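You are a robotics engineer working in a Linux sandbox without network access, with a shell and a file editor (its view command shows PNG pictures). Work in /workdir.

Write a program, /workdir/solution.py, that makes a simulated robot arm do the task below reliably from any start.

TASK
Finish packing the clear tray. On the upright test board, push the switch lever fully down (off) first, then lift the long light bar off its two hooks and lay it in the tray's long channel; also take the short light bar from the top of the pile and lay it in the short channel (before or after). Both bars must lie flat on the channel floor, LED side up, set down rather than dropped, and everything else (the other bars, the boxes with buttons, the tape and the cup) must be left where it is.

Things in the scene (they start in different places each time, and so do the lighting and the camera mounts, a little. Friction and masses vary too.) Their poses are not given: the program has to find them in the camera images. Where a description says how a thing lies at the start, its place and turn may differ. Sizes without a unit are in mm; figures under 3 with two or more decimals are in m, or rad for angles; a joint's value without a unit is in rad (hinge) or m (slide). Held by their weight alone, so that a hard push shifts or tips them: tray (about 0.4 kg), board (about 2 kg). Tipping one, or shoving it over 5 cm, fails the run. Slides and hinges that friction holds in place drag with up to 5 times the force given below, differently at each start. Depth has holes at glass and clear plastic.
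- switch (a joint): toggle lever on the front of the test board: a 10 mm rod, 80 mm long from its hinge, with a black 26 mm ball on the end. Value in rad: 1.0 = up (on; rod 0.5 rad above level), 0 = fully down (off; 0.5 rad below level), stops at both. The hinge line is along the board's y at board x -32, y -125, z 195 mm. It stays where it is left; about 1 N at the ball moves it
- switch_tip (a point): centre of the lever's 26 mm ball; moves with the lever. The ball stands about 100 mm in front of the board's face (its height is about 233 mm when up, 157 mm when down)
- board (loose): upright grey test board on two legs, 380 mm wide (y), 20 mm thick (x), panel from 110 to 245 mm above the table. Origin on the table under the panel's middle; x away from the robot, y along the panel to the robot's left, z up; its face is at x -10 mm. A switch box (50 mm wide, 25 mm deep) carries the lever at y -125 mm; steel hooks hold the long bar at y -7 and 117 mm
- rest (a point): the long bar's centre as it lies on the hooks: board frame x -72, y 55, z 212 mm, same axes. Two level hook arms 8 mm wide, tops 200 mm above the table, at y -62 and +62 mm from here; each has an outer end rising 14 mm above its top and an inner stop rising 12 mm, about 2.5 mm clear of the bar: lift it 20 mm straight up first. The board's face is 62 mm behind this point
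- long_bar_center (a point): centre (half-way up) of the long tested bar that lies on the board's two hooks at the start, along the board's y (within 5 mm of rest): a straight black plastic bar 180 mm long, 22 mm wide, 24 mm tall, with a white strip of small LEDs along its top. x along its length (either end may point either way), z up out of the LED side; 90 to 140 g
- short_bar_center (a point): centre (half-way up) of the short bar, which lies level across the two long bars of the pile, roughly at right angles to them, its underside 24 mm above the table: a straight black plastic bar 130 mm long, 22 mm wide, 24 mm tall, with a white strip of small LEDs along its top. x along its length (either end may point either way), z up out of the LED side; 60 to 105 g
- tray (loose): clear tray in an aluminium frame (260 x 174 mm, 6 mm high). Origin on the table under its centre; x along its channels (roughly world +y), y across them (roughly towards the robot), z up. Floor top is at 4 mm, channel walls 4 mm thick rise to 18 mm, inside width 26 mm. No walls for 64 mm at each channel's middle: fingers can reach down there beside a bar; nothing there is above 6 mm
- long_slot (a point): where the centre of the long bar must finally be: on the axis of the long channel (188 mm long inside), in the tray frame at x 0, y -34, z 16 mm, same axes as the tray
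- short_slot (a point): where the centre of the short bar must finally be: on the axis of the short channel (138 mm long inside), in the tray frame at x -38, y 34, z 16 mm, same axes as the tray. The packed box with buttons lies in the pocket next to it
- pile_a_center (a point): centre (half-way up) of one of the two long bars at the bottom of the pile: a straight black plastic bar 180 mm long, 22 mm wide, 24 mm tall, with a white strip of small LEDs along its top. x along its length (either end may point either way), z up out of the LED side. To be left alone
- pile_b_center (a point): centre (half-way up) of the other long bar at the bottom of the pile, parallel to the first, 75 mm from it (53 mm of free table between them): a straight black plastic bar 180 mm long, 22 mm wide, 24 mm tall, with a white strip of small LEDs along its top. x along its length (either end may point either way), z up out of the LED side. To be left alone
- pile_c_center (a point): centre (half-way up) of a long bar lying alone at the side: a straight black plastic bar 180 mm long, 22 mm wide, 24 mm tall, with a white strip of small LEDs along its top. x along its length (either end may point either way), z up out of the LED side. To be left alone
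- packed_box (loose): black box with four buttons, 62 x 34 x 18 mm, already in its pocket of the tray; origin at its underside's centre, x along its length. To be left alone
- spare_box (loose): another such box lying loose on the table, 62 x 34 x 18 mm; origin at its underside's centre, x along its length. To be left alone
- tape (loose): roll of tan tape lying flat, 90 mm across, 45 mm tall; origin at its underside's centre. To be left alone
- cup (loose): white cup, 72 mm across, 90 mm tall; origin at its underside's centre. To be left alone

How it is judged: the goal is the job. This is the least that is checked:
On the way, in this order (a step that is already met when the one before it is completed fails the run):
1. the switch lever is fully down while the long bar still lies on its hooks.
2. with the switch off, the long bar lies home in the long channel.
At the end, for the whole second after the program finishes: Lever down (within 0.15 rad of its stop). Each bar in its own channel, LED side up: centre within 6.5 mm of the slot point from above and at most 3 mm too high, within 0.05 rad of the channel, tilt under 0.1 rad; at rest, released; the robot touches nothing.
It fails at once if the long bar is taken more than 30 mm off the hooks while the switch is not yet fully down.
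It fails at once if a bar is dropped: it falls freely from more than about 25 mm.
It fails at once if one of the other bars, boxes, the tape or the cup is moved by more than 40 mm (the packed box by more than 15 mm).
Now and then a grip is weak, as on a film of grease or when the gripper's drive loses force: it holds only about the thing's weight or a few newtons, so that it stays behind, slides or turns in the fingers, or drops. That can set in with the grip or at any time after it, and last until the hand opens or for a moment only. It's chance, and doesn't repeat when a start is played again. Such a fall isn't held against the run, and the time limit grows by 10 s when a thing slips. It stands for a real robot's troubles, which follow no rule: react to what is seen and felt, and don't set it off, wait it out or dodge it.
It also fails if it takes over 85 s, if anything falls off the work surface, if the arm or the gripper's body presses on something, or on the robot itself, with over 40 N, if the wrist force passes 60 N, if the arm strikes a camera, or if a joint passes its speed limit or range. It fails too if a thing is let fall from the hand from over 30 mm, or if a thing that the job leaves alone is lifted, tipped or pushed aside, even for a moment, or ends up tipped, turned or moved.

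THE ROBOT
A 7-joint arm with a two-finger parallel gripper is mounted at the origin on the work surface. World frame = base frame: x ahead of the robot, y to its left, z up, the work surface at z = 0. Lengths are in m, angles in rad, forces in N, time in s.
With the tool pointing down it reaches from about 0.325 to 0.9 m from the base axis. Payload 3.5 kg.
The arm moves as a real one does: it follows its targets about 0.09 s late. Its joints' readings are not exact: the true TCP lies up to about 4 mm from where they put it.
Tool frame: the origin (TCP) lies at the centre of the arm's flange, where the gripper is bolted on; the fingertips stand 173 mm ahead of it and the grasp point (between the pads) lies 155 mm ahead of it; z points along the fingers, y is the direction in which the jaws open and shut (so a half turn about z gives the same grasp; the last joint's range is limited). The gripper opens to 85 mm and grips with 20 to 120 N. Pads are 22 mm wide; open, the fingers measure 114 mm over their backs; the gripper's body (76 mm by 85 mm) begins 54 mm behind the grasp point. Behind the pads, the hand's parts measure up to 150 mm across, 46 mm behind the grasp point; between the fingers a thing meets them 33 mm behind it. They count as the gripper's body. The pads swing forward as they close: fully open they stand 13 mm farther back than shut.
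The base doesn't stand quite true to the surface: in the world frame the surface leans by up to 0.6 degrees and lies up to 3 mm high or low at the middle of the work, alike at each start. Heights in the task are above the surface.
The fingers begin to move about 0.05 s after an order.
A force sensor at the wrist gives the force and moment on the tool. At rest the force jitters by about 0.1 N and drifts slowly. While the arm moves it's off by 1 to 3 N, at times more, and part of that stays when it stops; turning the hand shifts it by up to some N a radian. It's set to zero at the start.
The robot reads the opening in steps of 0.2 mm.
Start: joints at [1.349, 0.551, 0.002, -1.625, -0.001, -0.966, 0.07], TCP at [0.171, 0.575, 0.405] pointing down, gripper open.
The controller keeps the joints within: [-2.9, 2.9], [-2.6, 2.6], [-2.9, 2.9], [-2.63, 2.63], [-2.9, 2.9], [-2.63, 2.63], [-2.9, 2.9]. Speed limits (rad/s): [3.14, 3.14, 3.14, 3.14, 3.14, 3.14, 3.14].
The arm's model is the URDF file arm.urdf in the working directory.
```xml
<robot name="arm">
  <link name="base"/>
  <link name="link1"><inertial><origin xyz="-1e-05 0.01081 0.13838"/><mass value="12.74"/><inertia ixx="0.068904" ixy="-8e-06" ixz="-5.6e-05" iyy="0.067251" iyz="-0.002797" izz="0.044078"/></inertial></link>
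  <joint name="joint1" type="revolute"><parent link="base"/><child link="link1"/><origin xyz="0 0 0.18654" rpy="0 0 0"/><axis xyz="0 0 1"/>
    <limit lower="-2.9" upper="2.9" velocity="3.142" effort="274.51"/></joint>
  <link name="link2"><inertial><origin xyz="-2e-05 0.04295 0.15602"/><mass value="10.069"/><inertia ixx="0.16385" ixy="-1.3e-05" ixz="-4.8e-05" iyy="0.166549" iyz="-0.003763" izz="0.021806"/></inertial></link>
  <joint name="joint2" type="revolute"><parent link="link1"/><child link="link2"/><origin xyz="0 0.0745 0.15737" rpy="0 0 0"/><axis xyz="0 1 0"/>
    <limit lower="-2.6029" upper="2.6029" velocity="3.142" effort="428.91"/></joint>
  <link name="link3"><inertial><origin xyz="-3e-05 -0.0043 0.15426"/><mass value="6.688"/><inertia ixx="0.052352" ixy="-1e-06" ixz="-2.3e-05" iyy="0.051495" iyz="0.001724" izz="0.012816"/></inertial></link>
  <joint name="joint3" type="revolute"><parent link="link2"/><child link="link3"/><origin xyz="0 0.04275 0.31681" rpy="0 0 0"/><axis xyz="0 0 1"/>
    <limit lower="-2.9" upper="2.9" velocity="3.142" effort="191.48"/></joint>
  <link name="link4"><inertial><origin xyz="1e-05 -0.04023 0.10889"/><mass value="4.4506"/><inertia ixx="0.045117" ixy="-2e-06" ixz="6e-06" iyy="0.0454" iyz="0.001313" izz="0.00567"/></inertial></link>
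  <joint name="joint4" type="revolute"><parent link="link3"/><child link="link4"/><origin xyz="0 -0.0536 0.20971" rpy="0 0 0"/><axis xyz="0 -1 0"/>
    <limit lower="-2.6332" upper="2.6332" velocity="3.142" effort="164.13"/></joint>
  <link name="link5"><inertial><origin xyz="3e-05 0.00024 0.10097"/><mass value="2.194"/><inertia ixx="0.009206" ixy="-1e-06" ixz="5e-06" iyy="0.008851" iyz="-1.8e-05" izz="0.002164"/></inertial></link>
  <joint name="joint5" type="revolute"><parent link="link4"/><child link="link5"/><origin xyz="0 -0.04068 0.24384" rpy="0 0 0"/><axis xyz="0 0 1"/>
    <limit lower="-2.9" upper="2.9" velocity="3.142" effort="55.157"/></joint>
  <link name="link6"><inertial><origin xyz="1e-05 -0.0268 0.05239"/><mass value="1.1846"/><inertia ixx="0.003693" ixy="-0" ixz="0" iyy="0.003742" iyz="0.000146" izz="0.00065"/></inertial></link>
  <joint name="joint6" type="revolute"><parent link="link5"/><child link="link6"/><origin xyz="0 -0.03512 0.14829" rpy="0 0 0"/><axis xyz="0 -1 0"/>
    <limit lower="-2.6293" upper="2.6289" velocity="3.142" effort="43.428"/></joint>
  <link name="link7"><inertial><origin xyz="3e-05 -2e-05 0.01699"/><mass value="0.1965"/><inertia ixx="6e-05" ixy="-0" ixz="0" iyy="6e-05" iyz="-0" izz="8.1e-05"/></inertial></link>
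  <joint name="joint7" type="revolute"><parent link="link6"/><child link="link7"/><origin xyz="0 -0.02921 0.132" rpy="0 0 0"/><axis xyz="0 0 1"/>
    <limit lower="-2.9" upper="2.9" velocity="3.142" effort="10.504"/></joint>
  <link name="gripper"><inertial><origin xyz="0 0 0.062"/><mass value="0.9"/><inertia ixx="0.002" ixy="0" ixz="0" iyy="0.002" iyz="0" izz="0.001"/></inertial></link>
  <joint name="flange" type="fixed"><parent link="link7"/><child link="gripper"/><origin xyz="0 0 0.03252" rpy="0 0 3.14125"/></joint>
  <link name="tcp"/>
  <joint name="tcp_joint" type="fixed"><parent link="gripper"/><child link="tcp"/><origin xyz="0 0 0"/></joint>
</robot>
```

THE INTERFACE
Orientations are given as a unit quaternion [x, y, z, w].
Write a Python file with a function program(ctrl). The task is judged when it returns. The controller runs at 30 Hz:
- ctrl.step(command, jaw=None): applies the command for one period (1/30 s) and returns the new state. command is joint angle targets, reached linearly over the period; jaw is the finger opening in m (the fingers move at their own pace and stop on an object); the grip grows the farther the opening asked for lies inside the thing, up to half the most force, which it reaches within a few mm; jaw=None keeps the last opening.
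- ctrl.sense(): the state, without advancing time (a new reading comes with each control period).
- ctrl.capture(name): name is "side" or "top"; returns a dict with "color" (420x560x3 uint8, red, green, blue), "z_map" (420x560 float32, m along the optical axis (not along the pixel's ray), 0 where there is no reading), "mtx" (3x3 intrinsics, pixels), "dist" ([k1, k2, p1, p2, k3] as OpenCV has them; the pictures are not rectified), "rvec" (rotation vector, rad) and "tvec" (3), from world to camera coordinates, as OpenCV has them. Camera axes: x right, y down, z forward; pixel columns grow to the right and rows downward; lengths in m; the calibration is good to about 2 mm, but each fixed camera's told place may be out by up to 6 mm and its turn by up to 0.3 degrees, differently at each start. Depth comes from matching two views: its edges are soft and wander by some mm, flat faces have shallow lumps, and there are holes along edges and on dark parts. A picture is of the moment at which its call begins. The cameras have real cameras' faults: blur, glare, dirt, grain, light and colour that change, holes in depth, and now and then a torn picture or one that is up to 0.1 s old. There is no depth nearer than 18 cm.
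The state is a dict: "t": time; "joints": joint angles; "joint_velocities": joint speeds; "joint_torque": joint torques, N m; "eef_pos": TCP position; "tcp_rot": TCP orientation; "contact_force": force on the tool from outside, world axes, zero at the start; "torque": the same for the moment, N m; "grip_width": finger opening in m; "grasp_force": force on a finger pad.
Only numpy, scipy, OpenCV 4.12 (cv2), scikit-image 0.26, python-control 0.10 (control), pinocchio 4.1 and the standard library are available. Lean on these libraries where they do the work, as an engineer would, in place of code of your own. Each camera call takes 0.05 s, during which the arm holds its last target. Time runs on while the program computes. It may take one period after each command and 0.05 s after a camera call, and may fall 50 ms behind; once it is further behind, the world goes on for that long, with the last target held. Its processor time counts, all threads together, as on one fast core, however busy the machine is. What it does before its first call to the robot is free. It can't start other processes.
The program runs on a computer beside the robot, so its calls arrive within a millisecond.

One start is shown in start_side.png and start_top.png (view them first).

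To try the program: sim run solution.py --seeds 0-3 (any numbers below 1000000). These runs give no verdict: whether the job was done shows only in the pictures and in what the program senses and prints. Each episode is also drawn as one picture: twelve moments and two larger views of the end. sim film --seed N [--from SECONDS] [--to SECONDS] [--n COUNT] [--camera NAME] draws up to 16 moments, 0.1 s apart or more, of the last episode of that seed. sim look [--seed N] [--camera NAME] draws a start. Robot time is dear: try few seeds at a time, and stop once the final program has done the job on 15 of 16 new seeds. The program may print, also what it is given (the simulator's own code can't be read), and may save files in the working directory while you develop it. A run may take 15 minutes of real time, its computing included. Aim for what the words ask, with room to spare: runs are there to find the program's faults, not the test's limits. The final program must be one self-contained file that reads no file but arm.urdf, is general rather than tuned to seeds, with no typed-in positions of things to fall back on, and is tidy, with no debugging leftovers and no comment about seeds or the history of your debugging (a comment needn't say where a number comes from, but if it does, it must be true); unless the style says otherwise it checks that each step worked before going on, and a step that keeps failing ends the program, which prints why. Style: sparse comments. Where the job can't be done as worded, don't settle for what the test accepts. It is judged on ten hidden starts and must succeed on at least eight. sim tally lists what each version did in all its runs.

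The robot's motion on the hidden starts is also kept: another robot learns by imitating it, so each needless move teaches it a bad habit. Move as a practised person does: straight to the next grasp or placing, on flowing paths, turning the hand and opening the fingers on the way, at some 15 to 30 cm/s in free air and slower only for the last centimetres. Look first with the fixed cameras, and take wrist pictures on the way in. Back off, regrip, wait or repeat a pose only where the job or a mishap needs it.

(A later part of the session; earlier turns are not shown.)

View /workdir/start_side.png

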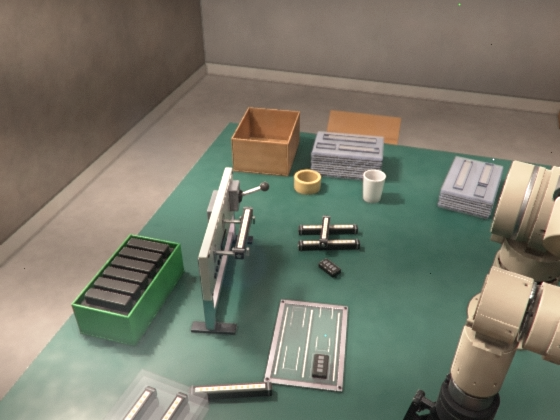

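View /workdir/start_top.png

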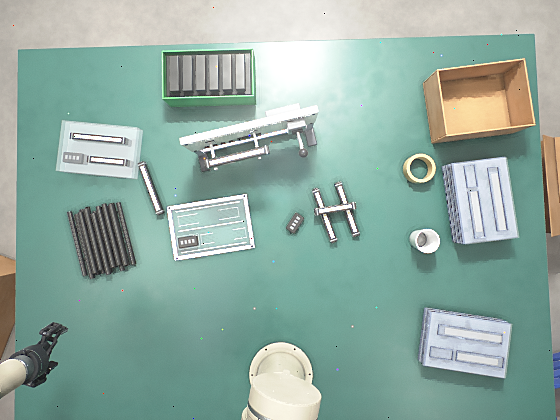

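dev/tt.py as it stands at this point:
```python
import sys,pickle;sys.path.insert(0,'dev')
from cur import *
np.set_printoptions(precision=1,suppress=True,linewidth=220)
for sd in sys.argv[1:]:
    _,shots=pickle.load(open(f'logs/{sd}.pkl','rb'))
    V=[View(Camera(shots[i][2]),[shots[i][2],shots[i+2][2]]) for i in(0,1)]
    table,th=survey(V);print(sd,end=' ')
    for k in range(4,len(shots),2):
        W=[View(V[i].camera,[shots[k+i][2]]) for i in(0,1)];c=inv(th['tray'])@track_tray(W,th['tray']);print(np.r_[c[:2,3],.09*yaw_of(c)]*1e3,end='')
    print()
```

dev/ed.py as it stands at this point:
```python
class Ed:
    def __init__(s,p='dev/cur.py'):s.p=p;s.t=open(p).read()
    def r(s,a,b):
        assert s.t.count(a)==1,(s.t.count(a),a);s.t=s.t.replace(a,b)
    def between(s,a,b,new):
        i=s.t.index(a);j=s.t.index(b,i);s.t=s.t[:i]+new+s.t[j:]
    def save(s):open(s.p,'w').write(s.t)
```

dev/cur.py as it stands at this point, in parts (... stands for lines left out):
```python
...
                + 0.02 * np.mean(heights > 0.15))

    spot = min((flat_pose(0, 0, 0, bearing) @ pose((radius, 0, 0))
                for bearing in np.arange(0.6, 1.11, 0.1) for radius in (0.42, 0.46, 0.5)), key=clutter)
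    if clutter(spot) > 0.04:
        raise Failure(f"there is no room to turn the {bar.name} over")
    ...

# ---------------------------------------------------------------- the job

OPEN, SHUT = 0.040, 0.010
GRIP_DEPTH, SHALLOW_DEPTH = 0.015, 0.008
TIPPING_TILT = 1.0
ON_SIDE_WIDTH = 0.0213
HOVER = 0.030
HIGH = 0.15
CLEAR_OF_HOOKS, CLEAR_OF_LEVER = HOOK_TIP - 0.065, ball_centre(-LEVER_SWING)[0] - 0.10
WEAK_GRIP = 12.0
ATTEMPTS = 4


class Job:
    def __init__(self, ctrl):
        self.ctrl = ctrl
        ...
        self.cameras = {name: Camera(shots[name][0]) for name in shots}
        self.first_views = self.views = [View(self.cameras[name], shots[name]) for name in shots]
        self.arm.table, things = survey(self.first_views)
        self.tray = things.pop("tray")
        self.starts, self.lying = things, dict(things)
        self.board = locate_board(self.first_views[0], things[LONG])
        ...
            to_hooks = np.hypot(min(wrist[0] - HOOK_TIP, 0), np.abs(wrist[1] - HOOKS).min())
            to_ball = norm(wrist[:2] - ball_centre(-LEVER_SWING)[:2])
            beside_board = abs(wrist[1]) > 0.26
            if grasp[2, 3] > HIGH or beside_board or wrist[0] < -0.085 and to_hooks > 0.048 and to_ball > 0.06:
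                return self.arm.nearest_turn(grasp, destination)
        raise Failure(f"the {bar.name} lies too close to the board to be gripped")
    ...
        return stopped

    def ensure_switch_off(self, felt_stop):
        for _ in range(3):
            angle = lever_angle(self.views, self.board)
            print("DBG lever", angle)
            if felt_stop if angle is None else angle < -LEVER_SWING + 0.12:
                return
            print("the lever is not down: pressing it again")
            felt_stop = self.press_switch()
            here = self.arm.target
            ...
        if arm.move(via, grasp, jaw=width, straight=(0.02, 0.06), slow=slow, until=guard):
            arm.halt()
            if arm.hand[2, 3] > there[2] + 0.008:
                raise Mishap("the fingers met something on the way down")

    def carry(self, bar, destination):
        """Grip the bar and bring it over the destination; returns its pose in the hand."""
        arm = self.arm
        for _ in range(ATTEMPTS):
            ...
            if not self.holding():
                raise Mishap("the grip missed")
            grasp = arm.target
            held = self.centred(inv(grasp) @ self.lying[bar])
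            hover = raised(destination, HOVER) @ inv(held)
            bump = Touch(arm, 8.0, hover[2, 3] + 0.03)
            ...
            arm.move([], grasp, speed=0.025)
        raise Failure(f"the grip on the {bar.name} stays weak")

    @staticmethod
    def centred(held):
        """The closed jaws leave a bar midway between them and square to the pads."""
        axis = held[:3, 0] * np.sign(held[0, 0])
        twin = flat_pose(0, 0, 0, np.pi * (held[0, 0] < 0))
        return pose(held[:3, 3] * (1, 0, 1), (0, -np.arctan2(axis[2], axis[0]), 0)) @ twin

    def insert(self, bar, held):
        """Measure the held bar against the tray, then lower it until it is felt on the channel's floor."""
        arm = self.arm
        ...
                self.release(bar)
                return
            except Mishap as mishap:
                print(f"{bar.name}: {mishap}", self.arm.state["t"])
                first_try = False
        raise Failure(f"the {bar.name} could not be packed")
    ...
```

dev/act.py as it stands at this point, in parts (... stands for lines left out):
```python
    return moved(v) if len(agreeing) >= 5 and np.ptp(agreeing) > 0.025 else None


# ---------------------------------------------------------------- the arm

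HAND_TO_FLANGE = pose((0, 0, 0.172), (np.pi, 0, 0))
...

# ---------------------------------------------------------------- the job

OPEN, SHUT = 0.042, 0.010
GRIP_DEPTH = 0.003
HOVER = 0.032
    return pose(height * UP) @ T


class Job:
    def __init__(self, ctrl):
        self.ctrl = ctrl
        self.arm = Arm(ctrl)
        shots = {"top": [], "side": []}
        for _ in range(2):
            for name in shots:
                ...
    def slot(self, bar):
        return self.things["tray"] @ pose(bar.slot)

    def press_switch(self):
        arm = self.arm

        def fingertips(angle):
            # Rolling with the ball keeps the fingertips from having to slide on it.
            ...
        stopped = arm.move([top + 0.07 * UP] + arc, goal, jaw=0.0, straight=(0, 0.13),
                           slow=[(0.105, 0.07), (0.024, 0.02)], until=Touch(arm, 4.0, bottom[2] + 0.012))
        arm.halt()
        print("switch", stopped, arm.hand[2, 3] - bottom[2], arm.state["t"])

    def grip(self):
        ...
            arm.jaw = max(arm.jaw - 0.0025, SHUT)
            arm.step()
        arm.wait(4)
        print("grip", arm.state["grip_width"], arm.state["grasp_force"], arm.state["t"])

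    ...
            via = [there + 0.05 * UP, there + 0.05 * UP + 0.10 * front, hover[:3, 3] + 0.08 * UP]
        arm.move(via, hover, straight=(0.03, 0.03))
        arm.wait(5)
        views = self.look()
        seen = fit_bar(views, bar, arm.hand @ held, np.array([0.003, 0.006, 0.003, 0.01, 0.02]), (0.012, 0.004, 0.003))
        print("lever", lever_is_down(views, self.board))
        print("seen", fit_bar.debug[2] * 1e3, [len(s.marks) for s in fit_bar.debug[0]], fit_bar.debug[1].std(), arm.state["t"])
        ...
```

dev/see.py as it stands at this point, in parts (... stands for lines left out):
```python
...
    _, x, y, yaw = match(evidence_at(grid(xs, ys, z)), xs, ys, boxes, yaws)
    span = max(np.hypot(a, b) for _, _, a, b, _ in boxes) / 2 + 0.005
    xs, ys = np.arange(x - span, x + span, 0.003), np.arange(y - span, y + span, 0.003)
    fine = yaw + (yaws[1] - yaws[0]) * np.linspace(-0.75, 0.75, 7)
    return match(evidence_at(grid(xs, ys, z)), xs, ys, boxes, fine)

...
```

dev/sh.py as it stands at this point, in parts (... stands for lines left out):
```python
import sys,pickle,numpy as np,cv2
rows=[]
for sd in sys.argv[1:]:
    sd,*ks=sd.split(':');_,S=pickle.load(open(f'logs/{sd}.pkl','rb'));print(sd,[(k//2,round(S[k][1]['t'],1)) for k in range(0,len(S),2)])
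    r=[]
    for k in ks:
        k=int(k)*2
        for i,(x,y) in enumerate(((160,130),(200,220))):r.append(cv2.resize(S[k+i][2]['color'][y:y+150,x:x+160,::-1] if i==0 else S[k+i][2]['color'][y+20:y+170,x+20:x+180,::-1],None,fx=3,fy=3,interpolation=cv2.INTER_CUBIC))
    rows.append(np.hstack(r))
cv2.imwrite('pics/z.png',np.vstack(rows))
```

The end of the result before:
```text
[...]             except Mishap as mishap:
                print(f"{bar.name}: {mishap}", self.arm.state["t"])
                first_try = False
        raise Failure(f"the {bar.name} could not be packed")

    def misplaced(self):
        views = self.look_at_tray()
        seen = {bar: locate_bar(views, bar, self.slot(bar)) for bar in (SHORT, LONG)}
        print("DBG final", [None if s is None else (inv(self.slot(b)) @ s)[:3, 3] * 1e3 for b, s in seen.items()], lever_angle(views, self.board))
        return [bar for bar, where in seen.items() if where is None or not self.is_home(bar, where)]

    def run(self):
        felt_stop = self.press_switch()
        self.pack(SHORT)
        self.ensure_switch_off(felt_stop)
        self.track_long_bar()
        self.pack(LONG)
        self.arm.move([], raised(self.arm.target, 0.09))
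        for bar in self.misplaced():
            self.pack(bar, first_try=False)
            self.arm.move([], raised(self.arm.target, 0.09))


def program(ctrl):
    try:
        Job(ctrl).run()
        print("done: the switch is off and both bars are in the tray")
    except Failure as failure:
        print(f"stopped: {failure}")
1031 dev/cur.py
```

```bash
cd /workdir; sim film --seed 34 --from 28.5 --to 41.5 --n 12; python dev/tt.py 34; python - <<'E'
import pickle,numpy as np
np.set_printoptions(precision=1,suppress=True)
st,_=pickle.load(open('logs/34.pkl','rb'))
for q,j,s in st:
    if s['t']>23 and np.linalg.norm(s['contact_force'])>8:print(round(s['t'],2),s['contact_force'],s['eef_pos']*1e3,j)
E
sed -n '1,/^# -* the arm/p' dev/cur.py | grep -n '^def \|^class '
```

View /workdir/pics/part_5_34.png

```text
picture: /workdir/pics/part_5_34.png
34 [ 0. -0. -0.][ 0. -0. -0.][-0.  -0.1 -0. ][-0.   0.1 -0.1][-0.   0.2 -0. ][-0.4 -1.5  0.9][-0.4 -1.5  0.9]
29.88 [-0.9  0.2 12. ] [528.8 174.3 193.7] 0.033999999999999996
29.92 [-1.2  1.  10.3] [528.7 174.2 194.1] 0.030999999999999996
29.95 [-6.1  1.9 21.7] [528.1 174.2 194.1] 0.027999999999999997
29.98 [-7.9  1.2 25. ] [527.6 174.2 194.3] 0.026699999999999998
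30.02 [-5.7  1.5 20.6] [527.1 174.2 194.5] 0.0254
30.05 [-6.3  1.9 23.4] [526.6 174.2 194.6] 0.0241
30.08 [-5.7  1.9 22.3] [526.  174.2 194.7] 0.0228
30.12 [-5.7  1.  21.7] [525.4 174.3 194.8] 0.021500000000000002
30.15 [-5.6  1.5 23.2] [524.8 174.3 194.8] 0.020200000000000003
30.18 [-4.5  0.4 19.4] [524.5 174.4 194.9] 0.018900000000000004
30.22 [-5.4  0.7 20.6] [524.3 174.3 195. ] 0.015900000000000004
30.25 [-5.3  0.8 20.3] [524.2 174.3 195.1] 0.012900000000000005
30.28 [-5.3  0.6 23.2] [524.2 174.3 195.1] 0.01
30.32 [-5.3  0.7 23.2] [524.2 174.3 195.1] 0.01
30.35 [-5.4  0.5 23. ] [524.2 174.3 195.1] 0.01
30.38 [-4.9  0.4 21.3] [524.2 174.3 195.1] 0.01
30.42 [-4.2  0.2 15.4] [524.1 174.3 195.1] 0.01
39.05 [-1.2  1.9 10. ] [417.9 157.2 113.1] 0.01
39.08 [-0.8  2.5 10. ] [417.9 157.2 112.9] 0.02376
30:class Failure(Exception):
34:class Mishap(Exception):
40:def pose(position=(0, 0, 0), rotvec=(0, 0, 0)):
47:def flat_pose(x, y, z, yaw=0.0):
51:def yaw_of(T):
55:def apply(T, points):
59:def grid(xs, ys, z=0.0):
64:def raised(T, height):
68:def within(points, bar, where, margin):
73:def ball_centre(angle):
80:class Camera:
99:class View:
129:def level(view):
148:def match(evidence, xs, ys, boxes, yaws):
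168:def search(evidence_at, boxes, yaws, z):
178:def solid_at(views, points, tolerance=0.011):
184:def search_tray(view):
196:def search_bar(views, bar):
205:def locate_board(top_view, long_bar):
218:def lever_angle(views, board):
234:def search_tilt(views, bar, guess, lifts):
259:def bar_marks(bar):
266:def read_marks(view, image, thing, marks, reach, least=1.0):
294:def mark_errors(sighting, camera_in_thing):
301:def robust(errors, sigma):
306:def read_tray(view, tray, reach):
311:def adjust(cameras, things, sightings, table, sigma=0.0007):
340:def survey(views):
369:def track_tray(views, tray):
393:def strip_shows(view, bar, where):
406:def fit_bar(views, bar, guess, sigma, least=6):
446:def locate_bar(views, bar, guess):
455:def search_fallen(views, first_views, bar, start, ignore):
478:def search_free_spot(top_view, bar, lying):
```

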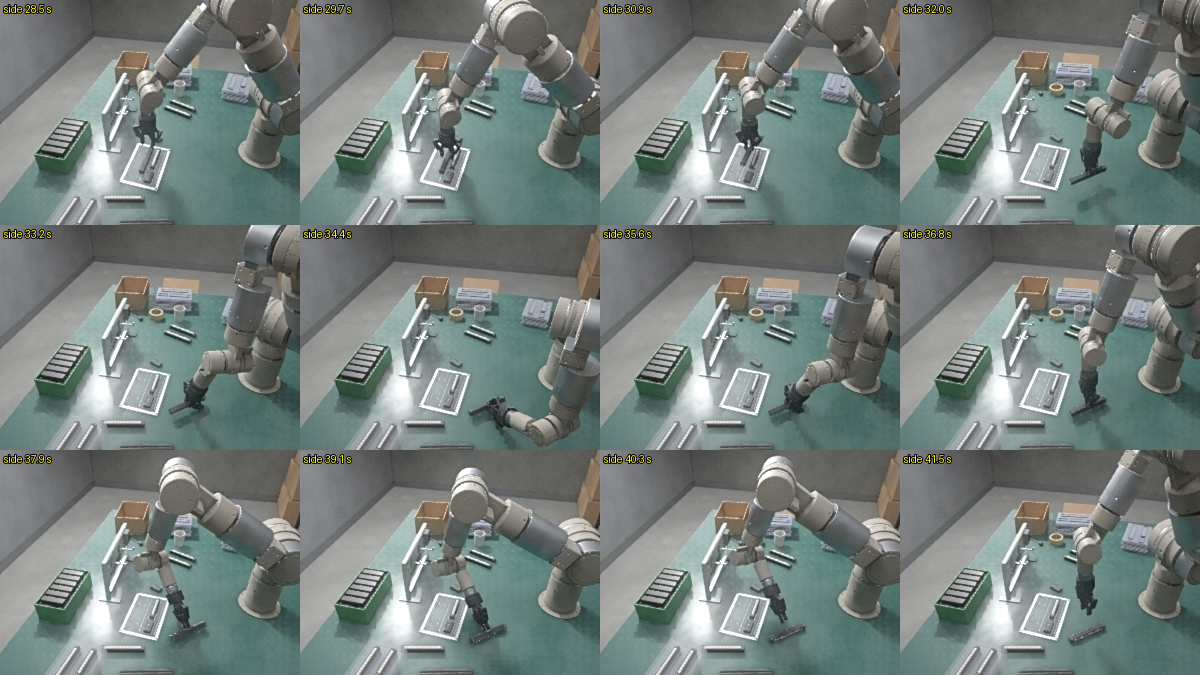

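```bash
cd /workdir; python - <<'E'
import sys,re;sys.path.insert(0,'dev')
from ed import Ed
e=Ed()
e.r("np.arange(0.6, 1.11, 0.1) for radius in (0.42, 0.46, 0.5)","np.arange(0.9, 1.31, 0.1) for radius in (0.40, 0.43)")
e.r('''on the way down")
''','''on the way down")
            # The pads swing down as they close.
            arm.move([], raised(arm.target, 0.003), speed=0.03)
''')
e.between('''        shots = {"top": [], "side": []}''','''        self.tray = things''','''        for tries_left in (2, 1, 0):
            pairs = [{name: ctrl.capture(name) for name in ("top", "side")} for _ in range(2)]
            self.cameras = {name: Camera(shot) for name, shot in pairs[0].items()}
            self.views = [View(camera, [pair[name] for pair in pairs]) for name, camera in self.cameras.items()]
            try:
                self.arm.table, things = survey(self.views)
                break
            except Failure:
                if not tries_left:
                    raise
        self.first_views = self.views
''')
e.r('''        for _ in range(3):
            angle''','''        for presses_left in (2, 1, 0):
            angle''')
e.r('''            if felt_stop if angle is None else angle < -LEVER_SWING + 0.12:
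                return
''','''            down = felt_stop if angle is None else angle < -LEVER_SWING + 0.12
            if down:
                return
            if not presses_left:
                raise Failure("the lever won't go down")
''')
e.r('''            self.look()
        raise Failure("the lever won't go down")
''','''            self.look()
''')
i=e.t.index("    @staticmethod\n");j=e.t.index("    def insert(")
f=e.t[i:j];e.t=e.t[:i]+e.t[j:]
f=''.join(l[4:] if l.strip() else l for l in f.splitlines(True)[1:])
e.r("class Job:",f+"\nclass Job:");e.r("self.centred(","centred(")
e.between("OPEN, SHUT =","def centred",'''OPEN, SHUT = 0.040, 0.010
GRIP_DEPTH, SHALLOW_DEPTH = 0.015, 0.008  # of the fingertips below the bar's top
WEAK_GRIP = 12.0
ON_SIDE_WIDTH = 0.0213  # a firm grip reads wider than this across a bar's 24 mm height
TIPPING_TILT = 1.0
HOVER = 0.030
HIGH = 0.15  # divides places on the board from places on the table
CLEAR_OF_HOOKS, CLEAR_OF_LEVER = HOOK_TIP - 0.065, ball_centre(-LEVER_SWING)[0] - 0.10
ATTEMPTS = 4


''')
e.r('''        fine = ''' if False else '''    fine = yaw''','''    fine = yaw''')
e.r('''    def press_switch(self):
''','''    def press_switch(self):
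        """Push the ball along its arc with the shut fingers; returns whether the lever's stop was felt."""
''')
e.r("if grasp[2, 3] > HIGH or beside_board or wrist[0] < -0.085 and to_hooks > 0.048 and to_ball > 0.06:","in_front = wrist[0] < -0.085 and to_hooks > 0.048 and to_ball > 0.06\n            if grasp[2, 3] > HIGH or beside_board or in_front:")
e.r("# ---------------------------------------------------------------- the arm","@@ARM")
e.r("def track_tray","# ---------------------------------------------------------------- following things during the job\n\ndef track_tray")
e.r("@@ARM","# ---------------------------------------------------------------- the arm")
e.save()
t=''.join(l for l in e.t.splitlines(True) if '"DBG' not in l)
t=t.replace(', self.arm.state["t"])',')').replace(', arm.state["t"])',')')
open('solution.py','w').write(t)
E
awk 'length>120{print FILENAME": "FNR": "length}' solution.py; grep -n 'DBG\|debug\|seed' solution.py; sed -n '1,/^# -* the arm/p' solution.py
cat > dev/diff.py <<'E'
import pickle,cv2,numpy as np
r=[]
for sd in(9,20,21,22,24,25,26,27):
    _,S=pickle.load(open(f'logs/{sd}.pkl','rb'));a,b=(cv2.cvtColor(S[k][2]['color'],cv2.COLOR_RGB2GRAY)[110:280,110:440].astype(float) for k in(0,-2));b*=np.median(a)/np.median(b)
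    r.append(cv2.resize(np.dstack([a,a,b]).clip(0,255).astype(np.uint8),None,fx=2.4,fy=2.4,interpolation=cv2.INTER_CUBIC))
cv2.imwrite('pics/z.png',np.vstack([np.hstack(r[i:i+2]) for i in range(0,8,2)]))
E
python dev/diff.py
```

View /workdir/pics/z.png

```text
solution.py: 162: 121
"""Switch the test board off and pack the short and the long light bar into the clear tray.

Poses are 4x4 matrices in the table frame (z = 0 on the surface) unless named otherwise.
The hand's frame has its origin between the fingertips, y along the jaws' travel and z up the fingers.
"""
from collections import namedtuple

import cv2
import numpy as np
import pinocchio as pin
from numpy.linalg import inv, norm
from scipy.ndimage import gaussian_filter1d
from scipy.optimize import least_squares

DT = 1 / 30
UP = np.array([0.0, 0.0, 1.0])

BAR_WIDTH, BAR_HEIGHT = 0.022, 0.024
STRIP_WIDTH, STRIP_INSET = 0.0115, 0.0143
Bar = namedtuple("Bar", "name length start_height slot")
SHORT = Bar("short bar", 0.130, 0.036, (-0.038, 0.034, 0.016))
LONG = Bar("long bar", 0.180, 0.212, (0.0, -0.034, 0.016))

REST = np.array([-0.072, 0.055, 0.212])
HOOKS, HOOK_TIP = np.array([-0.007, 0.117]), -0.092
HINGE = np.array([-0.032, -0.125, 0.195])
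LEVER, LEVER_SWING, BALL_RADIUS = 0.080, 0.5, 0.013


class Failure(Exception):
    """The job can't go on."""


class Mishap(Exception):
    """A bar has to be found and picked up again."""


# ---------------------------------------------------------------- geometry

def pose(position=(0, 0, 0), rotvec=(0, 0, 0)):
    T = np.eye(4)
    T[:3, :3] = pin.exp3(np.array(rotvec, float))
    T[:3, 3] = position
    return T


def flat_pose(x, y, z, yaw=0.0):
    return pose((x, y, z), (0, 0, yaw))


def yaw_of(T):
    return np.arctan2(T[1, 0], T[0, 0])


def apply(T, points):
    return np.asarray(points) @ T[:3, :3].T + T[:3, 3]


def grid(xs, ys, z=0.0):
    x, y = np.meshgrid(xs, ys)
    return np.dstack([x, y, np.full_like(x, z)])


def raised(T, height):
    return pose(height * UP) @ T


def within(points, bar, where, margin):
    half = np.array([bar.length, BAR_WIDTH, BAR_HEIGHT]) / 2
    return (np.abs(apply(inv(where), points)) < half + margin).all(axis=-1)


def ball_centre(angle):
    """In the board's frame, for the rod `angle` above level."""
    return HINGE + LEVER * np.array([-np.cos(angle), 0, np.sin(angle)])


# ---------------------------------------------------------------- cameras

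class Camera:
    def __init__(self, shot):
        self.matrix, self.dist = shot["mtx"], shot["dist"]
        self.told = inv(pose(shot["tvec"], shot["rvec"]))
        self.pose = self.told
        self.table_normal = self.table_distance = None
        self.depth_scale = 1.0

    def project(self, points):
        local = apply(inv(self.pose), points)
        x, y = local[..., 0] / local[..., 2], local[..., 1] / local[..., 2]
        k1, k2, p1, p2, k3 = self.dist
        r2 = x * x + y * y
        radial = 1 + r2 * (k1 + r2 * (k2 + r2 * k3))
        u = (x * radial + 2 * p1 * x * y + p2 * (r2 + 2 * x * x)) * self.matrix[0, 0] + self.matrix[0, 2]
        v = (y * radial + 2 * p2 * x * y + p1 * (r2 + 2 * y * y)) * self.matrix[1, 1] + self.matrix[1, 2]
        return u.astype(np.float32), v.astype(np.float32), local[..., 2]


class View:
    """One or more pictures of a still scene from one camera."""

    def __init__(self, camera, shots):
        self.camera = camera
        greys = [cv2.transform(s["color"].astype(np.float32), np.full((1, 3), 1 / 3)) for s in shots]
        self.grey = sum(greys) / len(shots)
        hits = sum((s["z_map"] > 0).astype(np.float32) for s in shots)
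        self.holes = 1 - hits / len(shots)
        self.depth = sum(s["z_map"] for s in shots) / np.where(hits > 0, hits, np.nan)

    def sample(self, image, points):
        u, v, _ = self.camera.project(points.reshape(len(points), -1, 3))
        return cv2.remap(image, u, v, cv2.INTER_LINEAR).reshape(points.shape[:-1])

    def frames(self, points):
        u, v, _ = self.camera.project(points)
        return (u > 0) & (v > 0) & (u < self.grey.shape[1] - 1) & (v < self.grey.shape[0] - 1)

    def surface(self, points):
        """What the camera sees on its line of sight to each point of a grid; NaN in depth holes."""
        u, v, z = self.camera.project(points)
        seen = cv2.remap(self.depth, u, v, cv2.INTER_NEAREST, borderValue=np.nan)
        eye = self.camera.pose[:3, 3]
        return eye + (points - eye) * (seen * self.camera.depth_scale / z)[..., None]

    def heights(self, points):
        return self.surface(points)[..., 2]


def level(view):
    """Fit the table's plane in depth and move the camera so that it lies at z = 0."""
    camera = view.camera
    points = view.surface(grid(np.arange(0.2, 0.85, 0.007), np.arange(-0.45, 0.45, 0.007))).reshape(-1, 3)
    points = points[np.abs(points[:, 2]) < 0.03]
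    if len(points) < 1000:
        raise Failure("the table is not visible")
    rows = np.c_[points[:, :2], np.ones(len(points))]
    keep = np.ones(len(points), bool)
    for _ in range(4):
        plane = np.linalg.lstsq(rows[keep], points[keep, 2], rcond=None)[0]
        error = points[:, 2] - rows @ plane
        keep = np.abs(error) < 2.5 * error[keep].std()
    camera.pose = inv(pose((0, 0, plane[2]), (plane[1], -plane[0], 0))) @ camera.pose
    camera.table_normal, camera.table_distance = camera.pose[2, :3], camera.pose[2, 3]


# ---------------------------------------------------------------- coarse search

def match(evidence, xs, ys, boxes, yaws):
    """Best (score, x, y, yaw) of a pattern of (x, y, length, width, weight) boxes, later ones on top."""
    cell = xs[1] - xs[0]
    reach = int(max(np.hypot(abs(x) + a / 2, abs(y) + b / 2) for x, y, a, b, _ in boxes) / cell) + 1
    gx, gy = np.meshgrid(*[np.arange(-reach, reach + 1) * cell] * 2)
    pattern = np.zeros(gx.shape)
    for x, y, a, b, weight in boxes:
        cover = np.clip((a / 2 - abs(gx - x)) / cell + 0.5, 0, 1) * np.clip((b / 2 - abs(gy - y)) / cell + 0.5, 0, 1)
        pattern += (weight - pattern) * cover
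    pattern = (pattern / np.abs(pattern).sum()).astype(np.float32)
    evidence = evidence.astype(np.float32)
    results = []
    for yaw in yaws:
        turn = cv2.getRotationMatrix2D((reach, reach), -np.degrees(yaw), 1)
        scores = cv2.filter2D(evidence, -1, cv2.warpAffine(pattern, turn, pattern.shape), borderType=cv2.BORDER_CONSTANT)
        _, score, _, (i, j) = cv2.minMaxLoc(scores)
        results.append((score, xs[i], ys[j], yaw))
    return max(results)


def search(evidence_at, boxes, yaws, z):
    """Find a pattern anywhere within the arm's reach, then again finely around the best place."""
    xs, ys = np.arange(0.2, 0.9, 0.006), np.arange(-0.55, 0.55, 0.006)
    _, x, y, yaw = match(evidence_at(grid(xs, ys, z)), xs, ys, boxes, yaws)
    span = max(np.hypot(a, b) for _, _, a, b, _ in boxes) / 2 + 0.005
    xs, ys = np.arange(x - span, x + span, 0.003), np.arange(y - span, y + span, 0.003)
    fine = yaw + (yaws[1] - yaws[0]) * np.linspace(-0.75, 0.75, 7)
    return match(evidence_at(grid(xs, ys, z)), xs, ys, boxes, fine)


def solid_at(views, points, tolerance=0.011):
    """+1 where the views show a surface at the points' height, -1 where they don't, 0 if unknown."""
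    votes = [np.sign(tolerance - np.abs(view.heights(points) - points[..., 2])) for view in views]
    return np.nansum(votes, axis=0) / len(views)


def search_tray(view):
    def clear_at(points):
        heights = view.heights(points)
        return np.where(np.isnan(heights), 1.0, np.where(heights < 0.012, -1.0, 0.0))

    boxes = [(0, 0, 0.276, 0.190, -1), (0, 0, 0.236, 0.150, 1)]
    score, x, y, yaw = search(clear_at, boxes, np.pi / 2 + np.arange(-0.8, 0.81, 0.08), 0.004)
    if score < 0.6:
        raise Failure("the tray was not found")
    return flat_pose(x, y, 0, yaw)


def search_bar(views, bar):
    boxes = [(0, 0, bar.length + 0.03, BAR_WIDTH + 0.03, -0.4), (0, 0, bar.length, BAR_WIDTH, 1)]
    score, x, y, yaw = search(lambda points: solid_at(views, points), boxes, np.arange(0, np.pi, 0.1),
                              bar.start_height + BAR_HEIGHT / 2 - 0.002)
    if score < 0.5:
        raise Failure(f"the {bar.name} was not found")
    return flat_pose(x, y, bar.start_height, yaw)


def locate_board(top_view, long_bar):
    """The board's pose from the bar on its hooks, shifted to where the lever's ball is seen."""
    board = long_bar @ pose((0, 0, 0), (0, 0, -np.pi / 2)) @ pose(-REST)
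    around_ball = board @ pose(ball_centre(LEVER_SWING))
    span = np.arange(-0.035, 0.0351, 0.001)
    evidence = solid_at([top_view], apply(around_ball, grid(span, span)), 0.025)
    boxes = [(0, 0, 0.044, 0.044, -0.6), (0.011, 0, 0.022, 0.012, 0), (0, 0, 0.022, 0.022, 1)]
    score, x, y, _ = match(evidence, span, span, boxes, [0.0])
    if score < 0.3 or max(abs(x), abs(y)) > 0.015:
        return board
    return board @ pose((np.clip(x / 2, -0.003, 0.003), y, 0))


def lever_angle(views, board):
    """The rod's angle above level that best explains the depth around the ball; None if it is hidden."""
    span = np.linspace(-0.008, 0.008, 9)
    angles = np.linspace(-LEVER_SWING, LEVER_SWING, 21)
    support = []
    for angle in angles:
        points = apply(board, grid(span, span) + ball_centre(angle))
        seen = np.array([view.surface(points) for view in views])
        centre = apply(board, ball_centre(angle))
        outward = np.array([view.camera.pose[:3, 3] - centre for view in views])
        facing = np.einsum("vijk,vk->vij", seen - centre, outward) > 0
        fits = np.exp(-((norm(seen - centre, axis=-1) - BALL_RADIUS) / 0.006) ** 2)
        support.append(np.nansum(fits * facing) / span.size ** 2)
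    return angles[np.argmax(support)] if max(support) > 0.3 else None


def search_tilt(views, bar, guess, lifts):
    """The guess, pitched and lifted so that its top face best fits the depth."""
    top = grid(np.linspace(-0.46, 0.46, 21) * bar.length, np.linspace(-0.006, 0.006, 3), BAR_HEIGHT / 2).reshape(-1, 3)
    options = [guess @ pose((0, 0, lift), (0, pitch, 0)) for pitch in np.linspace(-0.8, 0.8, 33) for lift in lifts]
    points = np.array([apply(option, top) for option in options])
    gaps = np.array([view.heights(points) - points[..., 2] for view in views])
    return options[np.nansum(np.exp(-(gaps / 0.005) ** 2), axis=(0, 2)).argmax()]


# ---------------------------------------------------------------- fine measurement
# A mark is a row (x, y, z, nx, ny, width, span) in a thing's frame: a bright line of that width
# across the direction n, or for width 0 an edge that darkens along n, averaged over +-span.

TRAY_MARKS = np.array(
    [(x, y, z, 0, 1, width, 0.012) for x in np.linspace(-0.088, 0.088, 8)
     for y, z, width in [(-0.081, 0.005, 0.012), (-0.066, 0.005, 0.004), (-0.003, 0.005, 0.004),
                         (0.066, 0.005, 0.004), (0.081, 0.005, 0.012)]]
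    + [(x, y, 0.004, 1, 0, 0.012, 0.010) for x in (-0.124, 0.124) for y in np.linspace(-0.06, 0.06, 7)])
TRAY_HOLE_MARKS = np.array(
    [(x, 0.075 * s, 0.005, 0, s, 0, 0.02) for x in np.linspace(-0.09, 0.09, 4) for s in (-1, 1)]
    + [(0.118 * s, y, 0.005, s, 0, 0, 0.012) for y in (-0.045, -0.02) for s in (-1, 1)])

Sighting = namedtuple("Sighting", "camera marks rays")


def bar_marks(bar):
    end, top = bar.length / 2 - STRIP_INSET, BAR_HEIGHT / 2
    along = np.linspace(0.006 - end, end - 0.006, round(end / 0.004))
    return np.array([(x, 0, top, 0, 1, STRIP_WIDTH, 0.004) for x in along]
                    + [(s * end, y, top, s, 0, 0, 0.002) for s in (-1, 1) for y in (-0.0015, 0.0015)])


def read_marks(view, image, thing, marks, reach, least=1.0):
    """Look for each mark within `reach` of where it would be with the thing at that pose."""
    step, pad = 0.0005, 8
    count = round(reach / step)
    offsets = np.arange(-count - pad, count + pad + 1) * step
    normal = np.c_[marks[:, 3:5], np.zeros(len(marks))]
    tangent = np.cross(UP, normal) * marks[:, 6:7]
    patch = (marks[:, None, None, :3] + offsets[:, None, None] * normal[:, None, None]
             + np.linspace(-1, 1, 7)[:, None] * tangent[:, None, None])

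    def slope(side):
        points = patch + (side * marks[:, 5:6] / 2 * normal)[:, None, None]
        profile = view.sample(image, apply(thing, points)).mean(axis=2)
        # Only an edge's first drop counts: a bright end cap lies just beyond the strip's end.
        profile = np.where(marks[:, 5:6] > 0, profile, np.minimum.accumulate(profile, axis=1))
        return np.maximum(-side * gaussian_filter1d(profile, 2.5, order=1)[:, pad:-pad] / (step * 1000), 0)

    rise, fall = slope(-1), slope(1)
    score = np.where(marks[:, 5:6] > 0, np.sqrt(rise * fall), fall)
    rows, peak = np.arange(len(marks)), score.argmax(axis=1)
    inner = np.clip(peak, 1, 2 * count - 1)
    before, best, after = (score[rows, inner + k] for k in (-1, 0, 1))
    good = (peak == inner) & (best > max(least, 0.3 * np.percentile(best, 80)))
    shift = (inner - count + (after - before) / (2 * (2 * best - before - after) + 1e-9)) * step
    found = marks[:, :3] + shift[:, None] * normal
    return Sighting(view.camera, marks[good], apply(inv(view.camera.pose) @ thing, found[good]))


def mark_errors(sighting, camera_in_thing):
    eye, marks = camera_in_thing[:3, 3], sighting.marks
    rays = sighting.rays @ camera_in_thing[:3, :3].T
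    hits = eye + rays * ((marks[:, 2] - eye[2]) / rays[:, 2])[:, None]
    return np.sum((hits[:, :2] - marks[:, :2]) * marks[:, 3:5], axis=1)


def robust(errors, sigma):
    """Residuals whose squares sum to a Cauchy loss."""
    return np.sign(errors) * 1.5 * np.sqrt(np.log1p((errors / (1.5 * sigma)) ** 2))


def read_tray(view, tray, reach):
    return [read_marks(view, view.grey, tray, TRAY_MARKS, reach),
            read_marks(view, view.holes, tray, TRAY_HOLE_MARKS, min(reach, 0.004), 0.1)]


def adjust(cameras, things, sightings, table, sigma=0.0007):
    """Bundle adjustment of the cameras and the things; returns the table's pose in the robot's frame."""
    names = list(things)

    def unpack(v):
        eyes = {c: c.pose @ pose(d[:3], d[3:]) for c, d in zip(cameras, v[3:15].reshape(2, 6))}
        poses = {n: things[n] @ flat_pose(d[0], d[1], 0, d[2]) for n, d in zip(names, v[15:].reshape(-1, 3))}
        return table @ pose((0, 0, v[0]), (v[1], v[2], 0)), eyes, poses

    def residuals(v):
        surface, eyes, poses = unpack(v)
        out = [[apply(surface, (0.55, 0, 0))[2] / 0.002], surface[:2, 2] / 0.005]
        for camera, eye in eyes.items():
            error = inv(camera.told) @ surface @ eye
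            out += [error[:3, 3] / 0.003, pin.log3(error[:3, :3]) / 0.0025,
                    (eye[:2, :3] @ camera.table_normal) / 0.001, [(eye[2, 3] - camera.table_distance) / 0.002]]
        for name, pose_ in poses.items():
            back = inv(pose_)
            out += [robust(mark_errors(s, back @ eyes[s.camera]), sigma) for s in sightings[name]]
        return np.concatenate(out + [v[15:] / 0.05])

    fit = least_squares(residuals, np.zeros(15 + 3 * len(names)), method="lm", x_scale=0.003, ftol=1e-3)
    table, eyes, poses = unpack(fit.x)
    for camera in cameras:
        camera.pose = eyes[camera]
    things.update(poses)
    return table


def survey(views):
    """Register both cameras and find the tray and the two bars."""
    cameras = [view.camera for view in views]
    for view in views:
        level(view)
    trays = [search_tray(view) for view in views]
    if norm(trays[0][:3, 3] - trays[1][:3, 3]) > 0.04:
        raise Failure("the cameras disagree about the tray")
    sightings = {"tray": [s for view, tray in zip(views, trays) for s in read_tray(view, tray, 0.005)]}
    middle = (trays[0][:3, 3] + trays[1][:3, 3]) / 2
    for camera, tray in zip(cameras, trays):
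        camera.pose = pose(middle - tray[:3, 3]) @ camera.pose
    things = {"tray": flat_pose(*middle, (yaw_of(trays[0]) + yaw_of(trays[1])) / 2)}
    table = adjust(cameras, things, sightings, np.eye(4))
    for bar in (SHORT, LONG):
        things[bar] = search_bar(views, bar)
    for reach, sigma in ((0.011, 0.002), (0.004, 0.0007)):
        sightings["tray"] = [s for view in views for s in read_tray(view, things["tray"], 0.003)]
        for bar in (SHORT, LONG):
            sightings[bar] = [read_marks(view, view.grey, things[bar], bar_marks(bar), reach) for view in views]
        table = adjust(cameras, things, sightings, table, sigma)
    for thing in (SHORT, LONG):
        if sum(len(s.marks) for s in sightings[thing]) < 10:
            raise Failure(f"no LED strip shows on the {thing.name}")
    for camera in cameras:
        camera.depth_scale = camera.pose[2, 3] / camera.table_distance
    return table, things


# ---------------------------------------------------------------- following things during the job

def track_tray(views, tray):
    """The tray's pose refitted to new views; unchanged if too little of it shows."""

    def errors(v):
        back = inv(fitted @ flat_pose(v[0], v[1], 0, v[2]))
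        return np.concatenate([mark_errors(s, back @ s.camera.pose) for s in sightings])

    fitted = tray
    for reach in (0.006, 0.003):
        points = apply(fitted, TRAY_MARKS[:, None, :3] + np.array([(-0.01, 0, 0), (0, 0, 0), (0.01, 0, 0)]))
        shown = [~(view.heights(points) > 0.025).any(axis=1) & view.frames(points).all(axis=1) for view in views]
        sightings = [read_marks(view, view.grey, fitted, TRAY_MARKS[s], reach)
                     for view, s in zip(views, shown) if s.any()]
        if sum(len(s.marks) for s in sightings) < 20:
            return tray
        v = least_squares(lambda v: np.r_[robust(errors(v), 0.0007), v / (0.003, 0.003, 0.02)], np.zeros(3),
                          method="lm", x_scale=0.003, ftol=1e-3).x
        agreeing = np.abs(errors(v)) < 0.001
        fitted = fitted @ flat_pose(v[0], v[1], 0, v[2])
        if norm(v * (1, 1, 0.1)) < 0.002:
            break
    return fitted if agreeing.mean() > 0.6 else tray


def strip_shows(view, bar, where):
    """Whether the bar's upper face is bright along its middle and dark along its edges."""
    points = apply(where, grid(np.linspace(-0.36, 0.36, 25) * bar.length, np.arange(-14, 15) * 0.001, BAR_HEIGHT / 2))
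    grey = view.sample(view.grey, points)
    open_to_view = ~(view.heights(points)[14] - points[14, :, 2] > 0.02) & view.frames(points).all(axis=0)
    if open_to_view.sum() < 4:
        return False
    profile = np.median(grey[:, open_to_view], axis=1)
    middle = np.sort(profile[8:21])[-6:].mean()
    edges = max(profile[:11].min(), profile[18:].min())
    return middle > 1.45 * edges or middle > max(245, edges + 15)


def fit_bar(views, bar, guess, sigma, least=6):
    """Refine a bar's pose from the visible parts of its LED strip; None if fewer than `least` marks agree.

    `sigma` is the guess's uncertainty along, across and above the bar and in pitch and yaw.
    """
    marks, sigma = bar_marks(bar), np.array(sigma)
    normals = np.c_[marks[:, 3:5], np.zeros(len(marks))]
    probes = np.stack([marks[:, :3] + k * normals for k in (-0.004, 0, 0.004)], axis=1)

    def moved(v):
        return guess @ pose(v[:3], (0, v[3], v[4]))

    def errors(v):
        back = inv(moved(v))
        return np.concatenate([mark_errors(s, back @ s.camera.pose) for s in sightings])

    def residuals(v):
        above = apply(inv(moved(v)), top_face)[:, 2] - BAR_HEIGHT / 2
        return np.r_[robust(errors(v), max(reach / 4, 0.0006)), robust(above, 0.005), v / sigma]

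    v = np.zeros(5)
    for reach in (0.012, 0.005, 0.003):
        points = apply(moved(v), probes)
        sightings, top_face = [], []
        for view in views:
            seen = view.surface(points)
            gaps = seen[..., 2] - points[..., 2]
            open_to_view = ~(gaps > 0.02).any(axis=1)
            top_face += list(seen[:, 1][open_to_view & (np.abs(gaps[:, 1]) < 0.012) & (marks[:, 5] > 0)])
            if open_to_view.any():
                sightings.append(read_marks(view, view.grey, moved(v), marks[open_to_view], reach, 2.0))
        if sum(len(s.marks) for s in sightings) < least or len(top_face) < 3:
            return None
        v = least_squares(residuals, v, method="lm", x_scale=sigma, ftol=1e-3).x
    agreeing = np.concatenate([s.marks[:, 0] for s in sightings])[np.abs(errors(v)) < 0.0012]
    if len(agreeing) < least or np.ptp(agreeing) < 0.025:
        return None
    return moved(v) if any(strip_shows(view, bar, moved(v)) for view in views) else None


def locate_bar(views, bar, guess):
    """A bar near where it should be, though it may have slid or tilted; None if it isn't there."""
    tilted = search_tilt(views, bar, guess, np.arange(-0.018, 0.0181, 0.003))
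    change = inv(guess) @ tilted
    if abs(change[2, 3]) < 0.005 and abs(change[2, 0]) < 0.06:
        return fit_bar(views, bar, guess, (0.003, 0.006, 0.003, 0.02, 0.02))
    return fit_bar(views, bar, tilted, (0.008, 0.006, 0.005, 0.05, 0.03))


def search_fallen(views, first_views, bar, start, ignore):
    """A rough pose of the bar among the points that are new since the first views, or where it started."""
    cell = 0.003
    xs, ys = np.arange(0.05, 0.9, cell), np.arange(-0.5, 0.6, cell)
    rays = grid(np.arange(0.05, 1.0, 0.0022), np.arange(-0.55, 0.6, 0.0022), 0.02)
    clouds = []
    for view, first in zip(views, first_views):
        now, before = view.surface(rays), np.nan_to_num(first.heights(rays))
        fresh = (now[..., 2] > np.maximum(before, 0) + 0.012) | within(now, bar, start, 0.004)
        clouds.append(now[fresh & (now[..., 2] < 0.26)])
    points = np.concatenate(clouds)
    points = points[~ignore(points)]
    edges = [np.append(a, a[-1] + cell) - cell / 2 for a in (ys, xs)]
    filled = np.histogram2d(points[:, 1], points[:, 0], edges)[0] > 0
    boxes = [(0, 0, bar.length + 0.03, BAR_WIDTH + 0.03, -0.4), (0, 0, bar.length, BAR_WIDTH, 1)]
    score, x, y, yaw = match(np.where(filled, 1, -1), xs, ys, boxes, np.arange(0, np.pi, 0.06))
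    if score < 0.35:
        return None
    heights = points[within(points * (1, 1, 0), bar, flat_pose(x, y, 0, yaw), -0.004), 2]
    guess = flat_pose(x, y, np.median(heights) - BAR_HEIGHT / 2, yaw)
    return search_tilt(views, bar, guess, np.arange(-0.015, 0.0151, 0.003))


def search_free_spot(top_view, bar, lying):
    """A pose for the bar on the robot's left, with bare table on both sides for the tilted hand."""
    under_bar = grid(np.linspace(-0.11, 0.11, 45), np.linspace(-0.04, 0.04, 17))
    under_hand = grid(np.linspace(-0.055, 0.055, 45), np.linspace(-0.15, 0.15, 61))

    def clutter(spot):
        seen = top_view.surface(apply(spot, np.concatenate([under_bar, under_hand])))
        heights = np.where(within(seen, bar, lying, 0.012), 0, seen[..., 2])
        return (np.mean((heights > 0.013) & (heights < 0.15)) + 0.2 * np.mean(np.isnan(heights))
                + 0.02 * np.mean(heights > 0.15))

    spot = min((flat_pose(0, 0, 0, bearing) @ pose((radius, 0, 0))
                for bearing in np.arange(0.9, 1.31, 0.1) for radius in (0.40, 0.43)), key=clutter)
    if clutter(spot) > 0.04:
        raise Failure(f"there is no room to turn the {bar.name} over")
    return spot


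# ---------------------------------------------------------------- the arm
```

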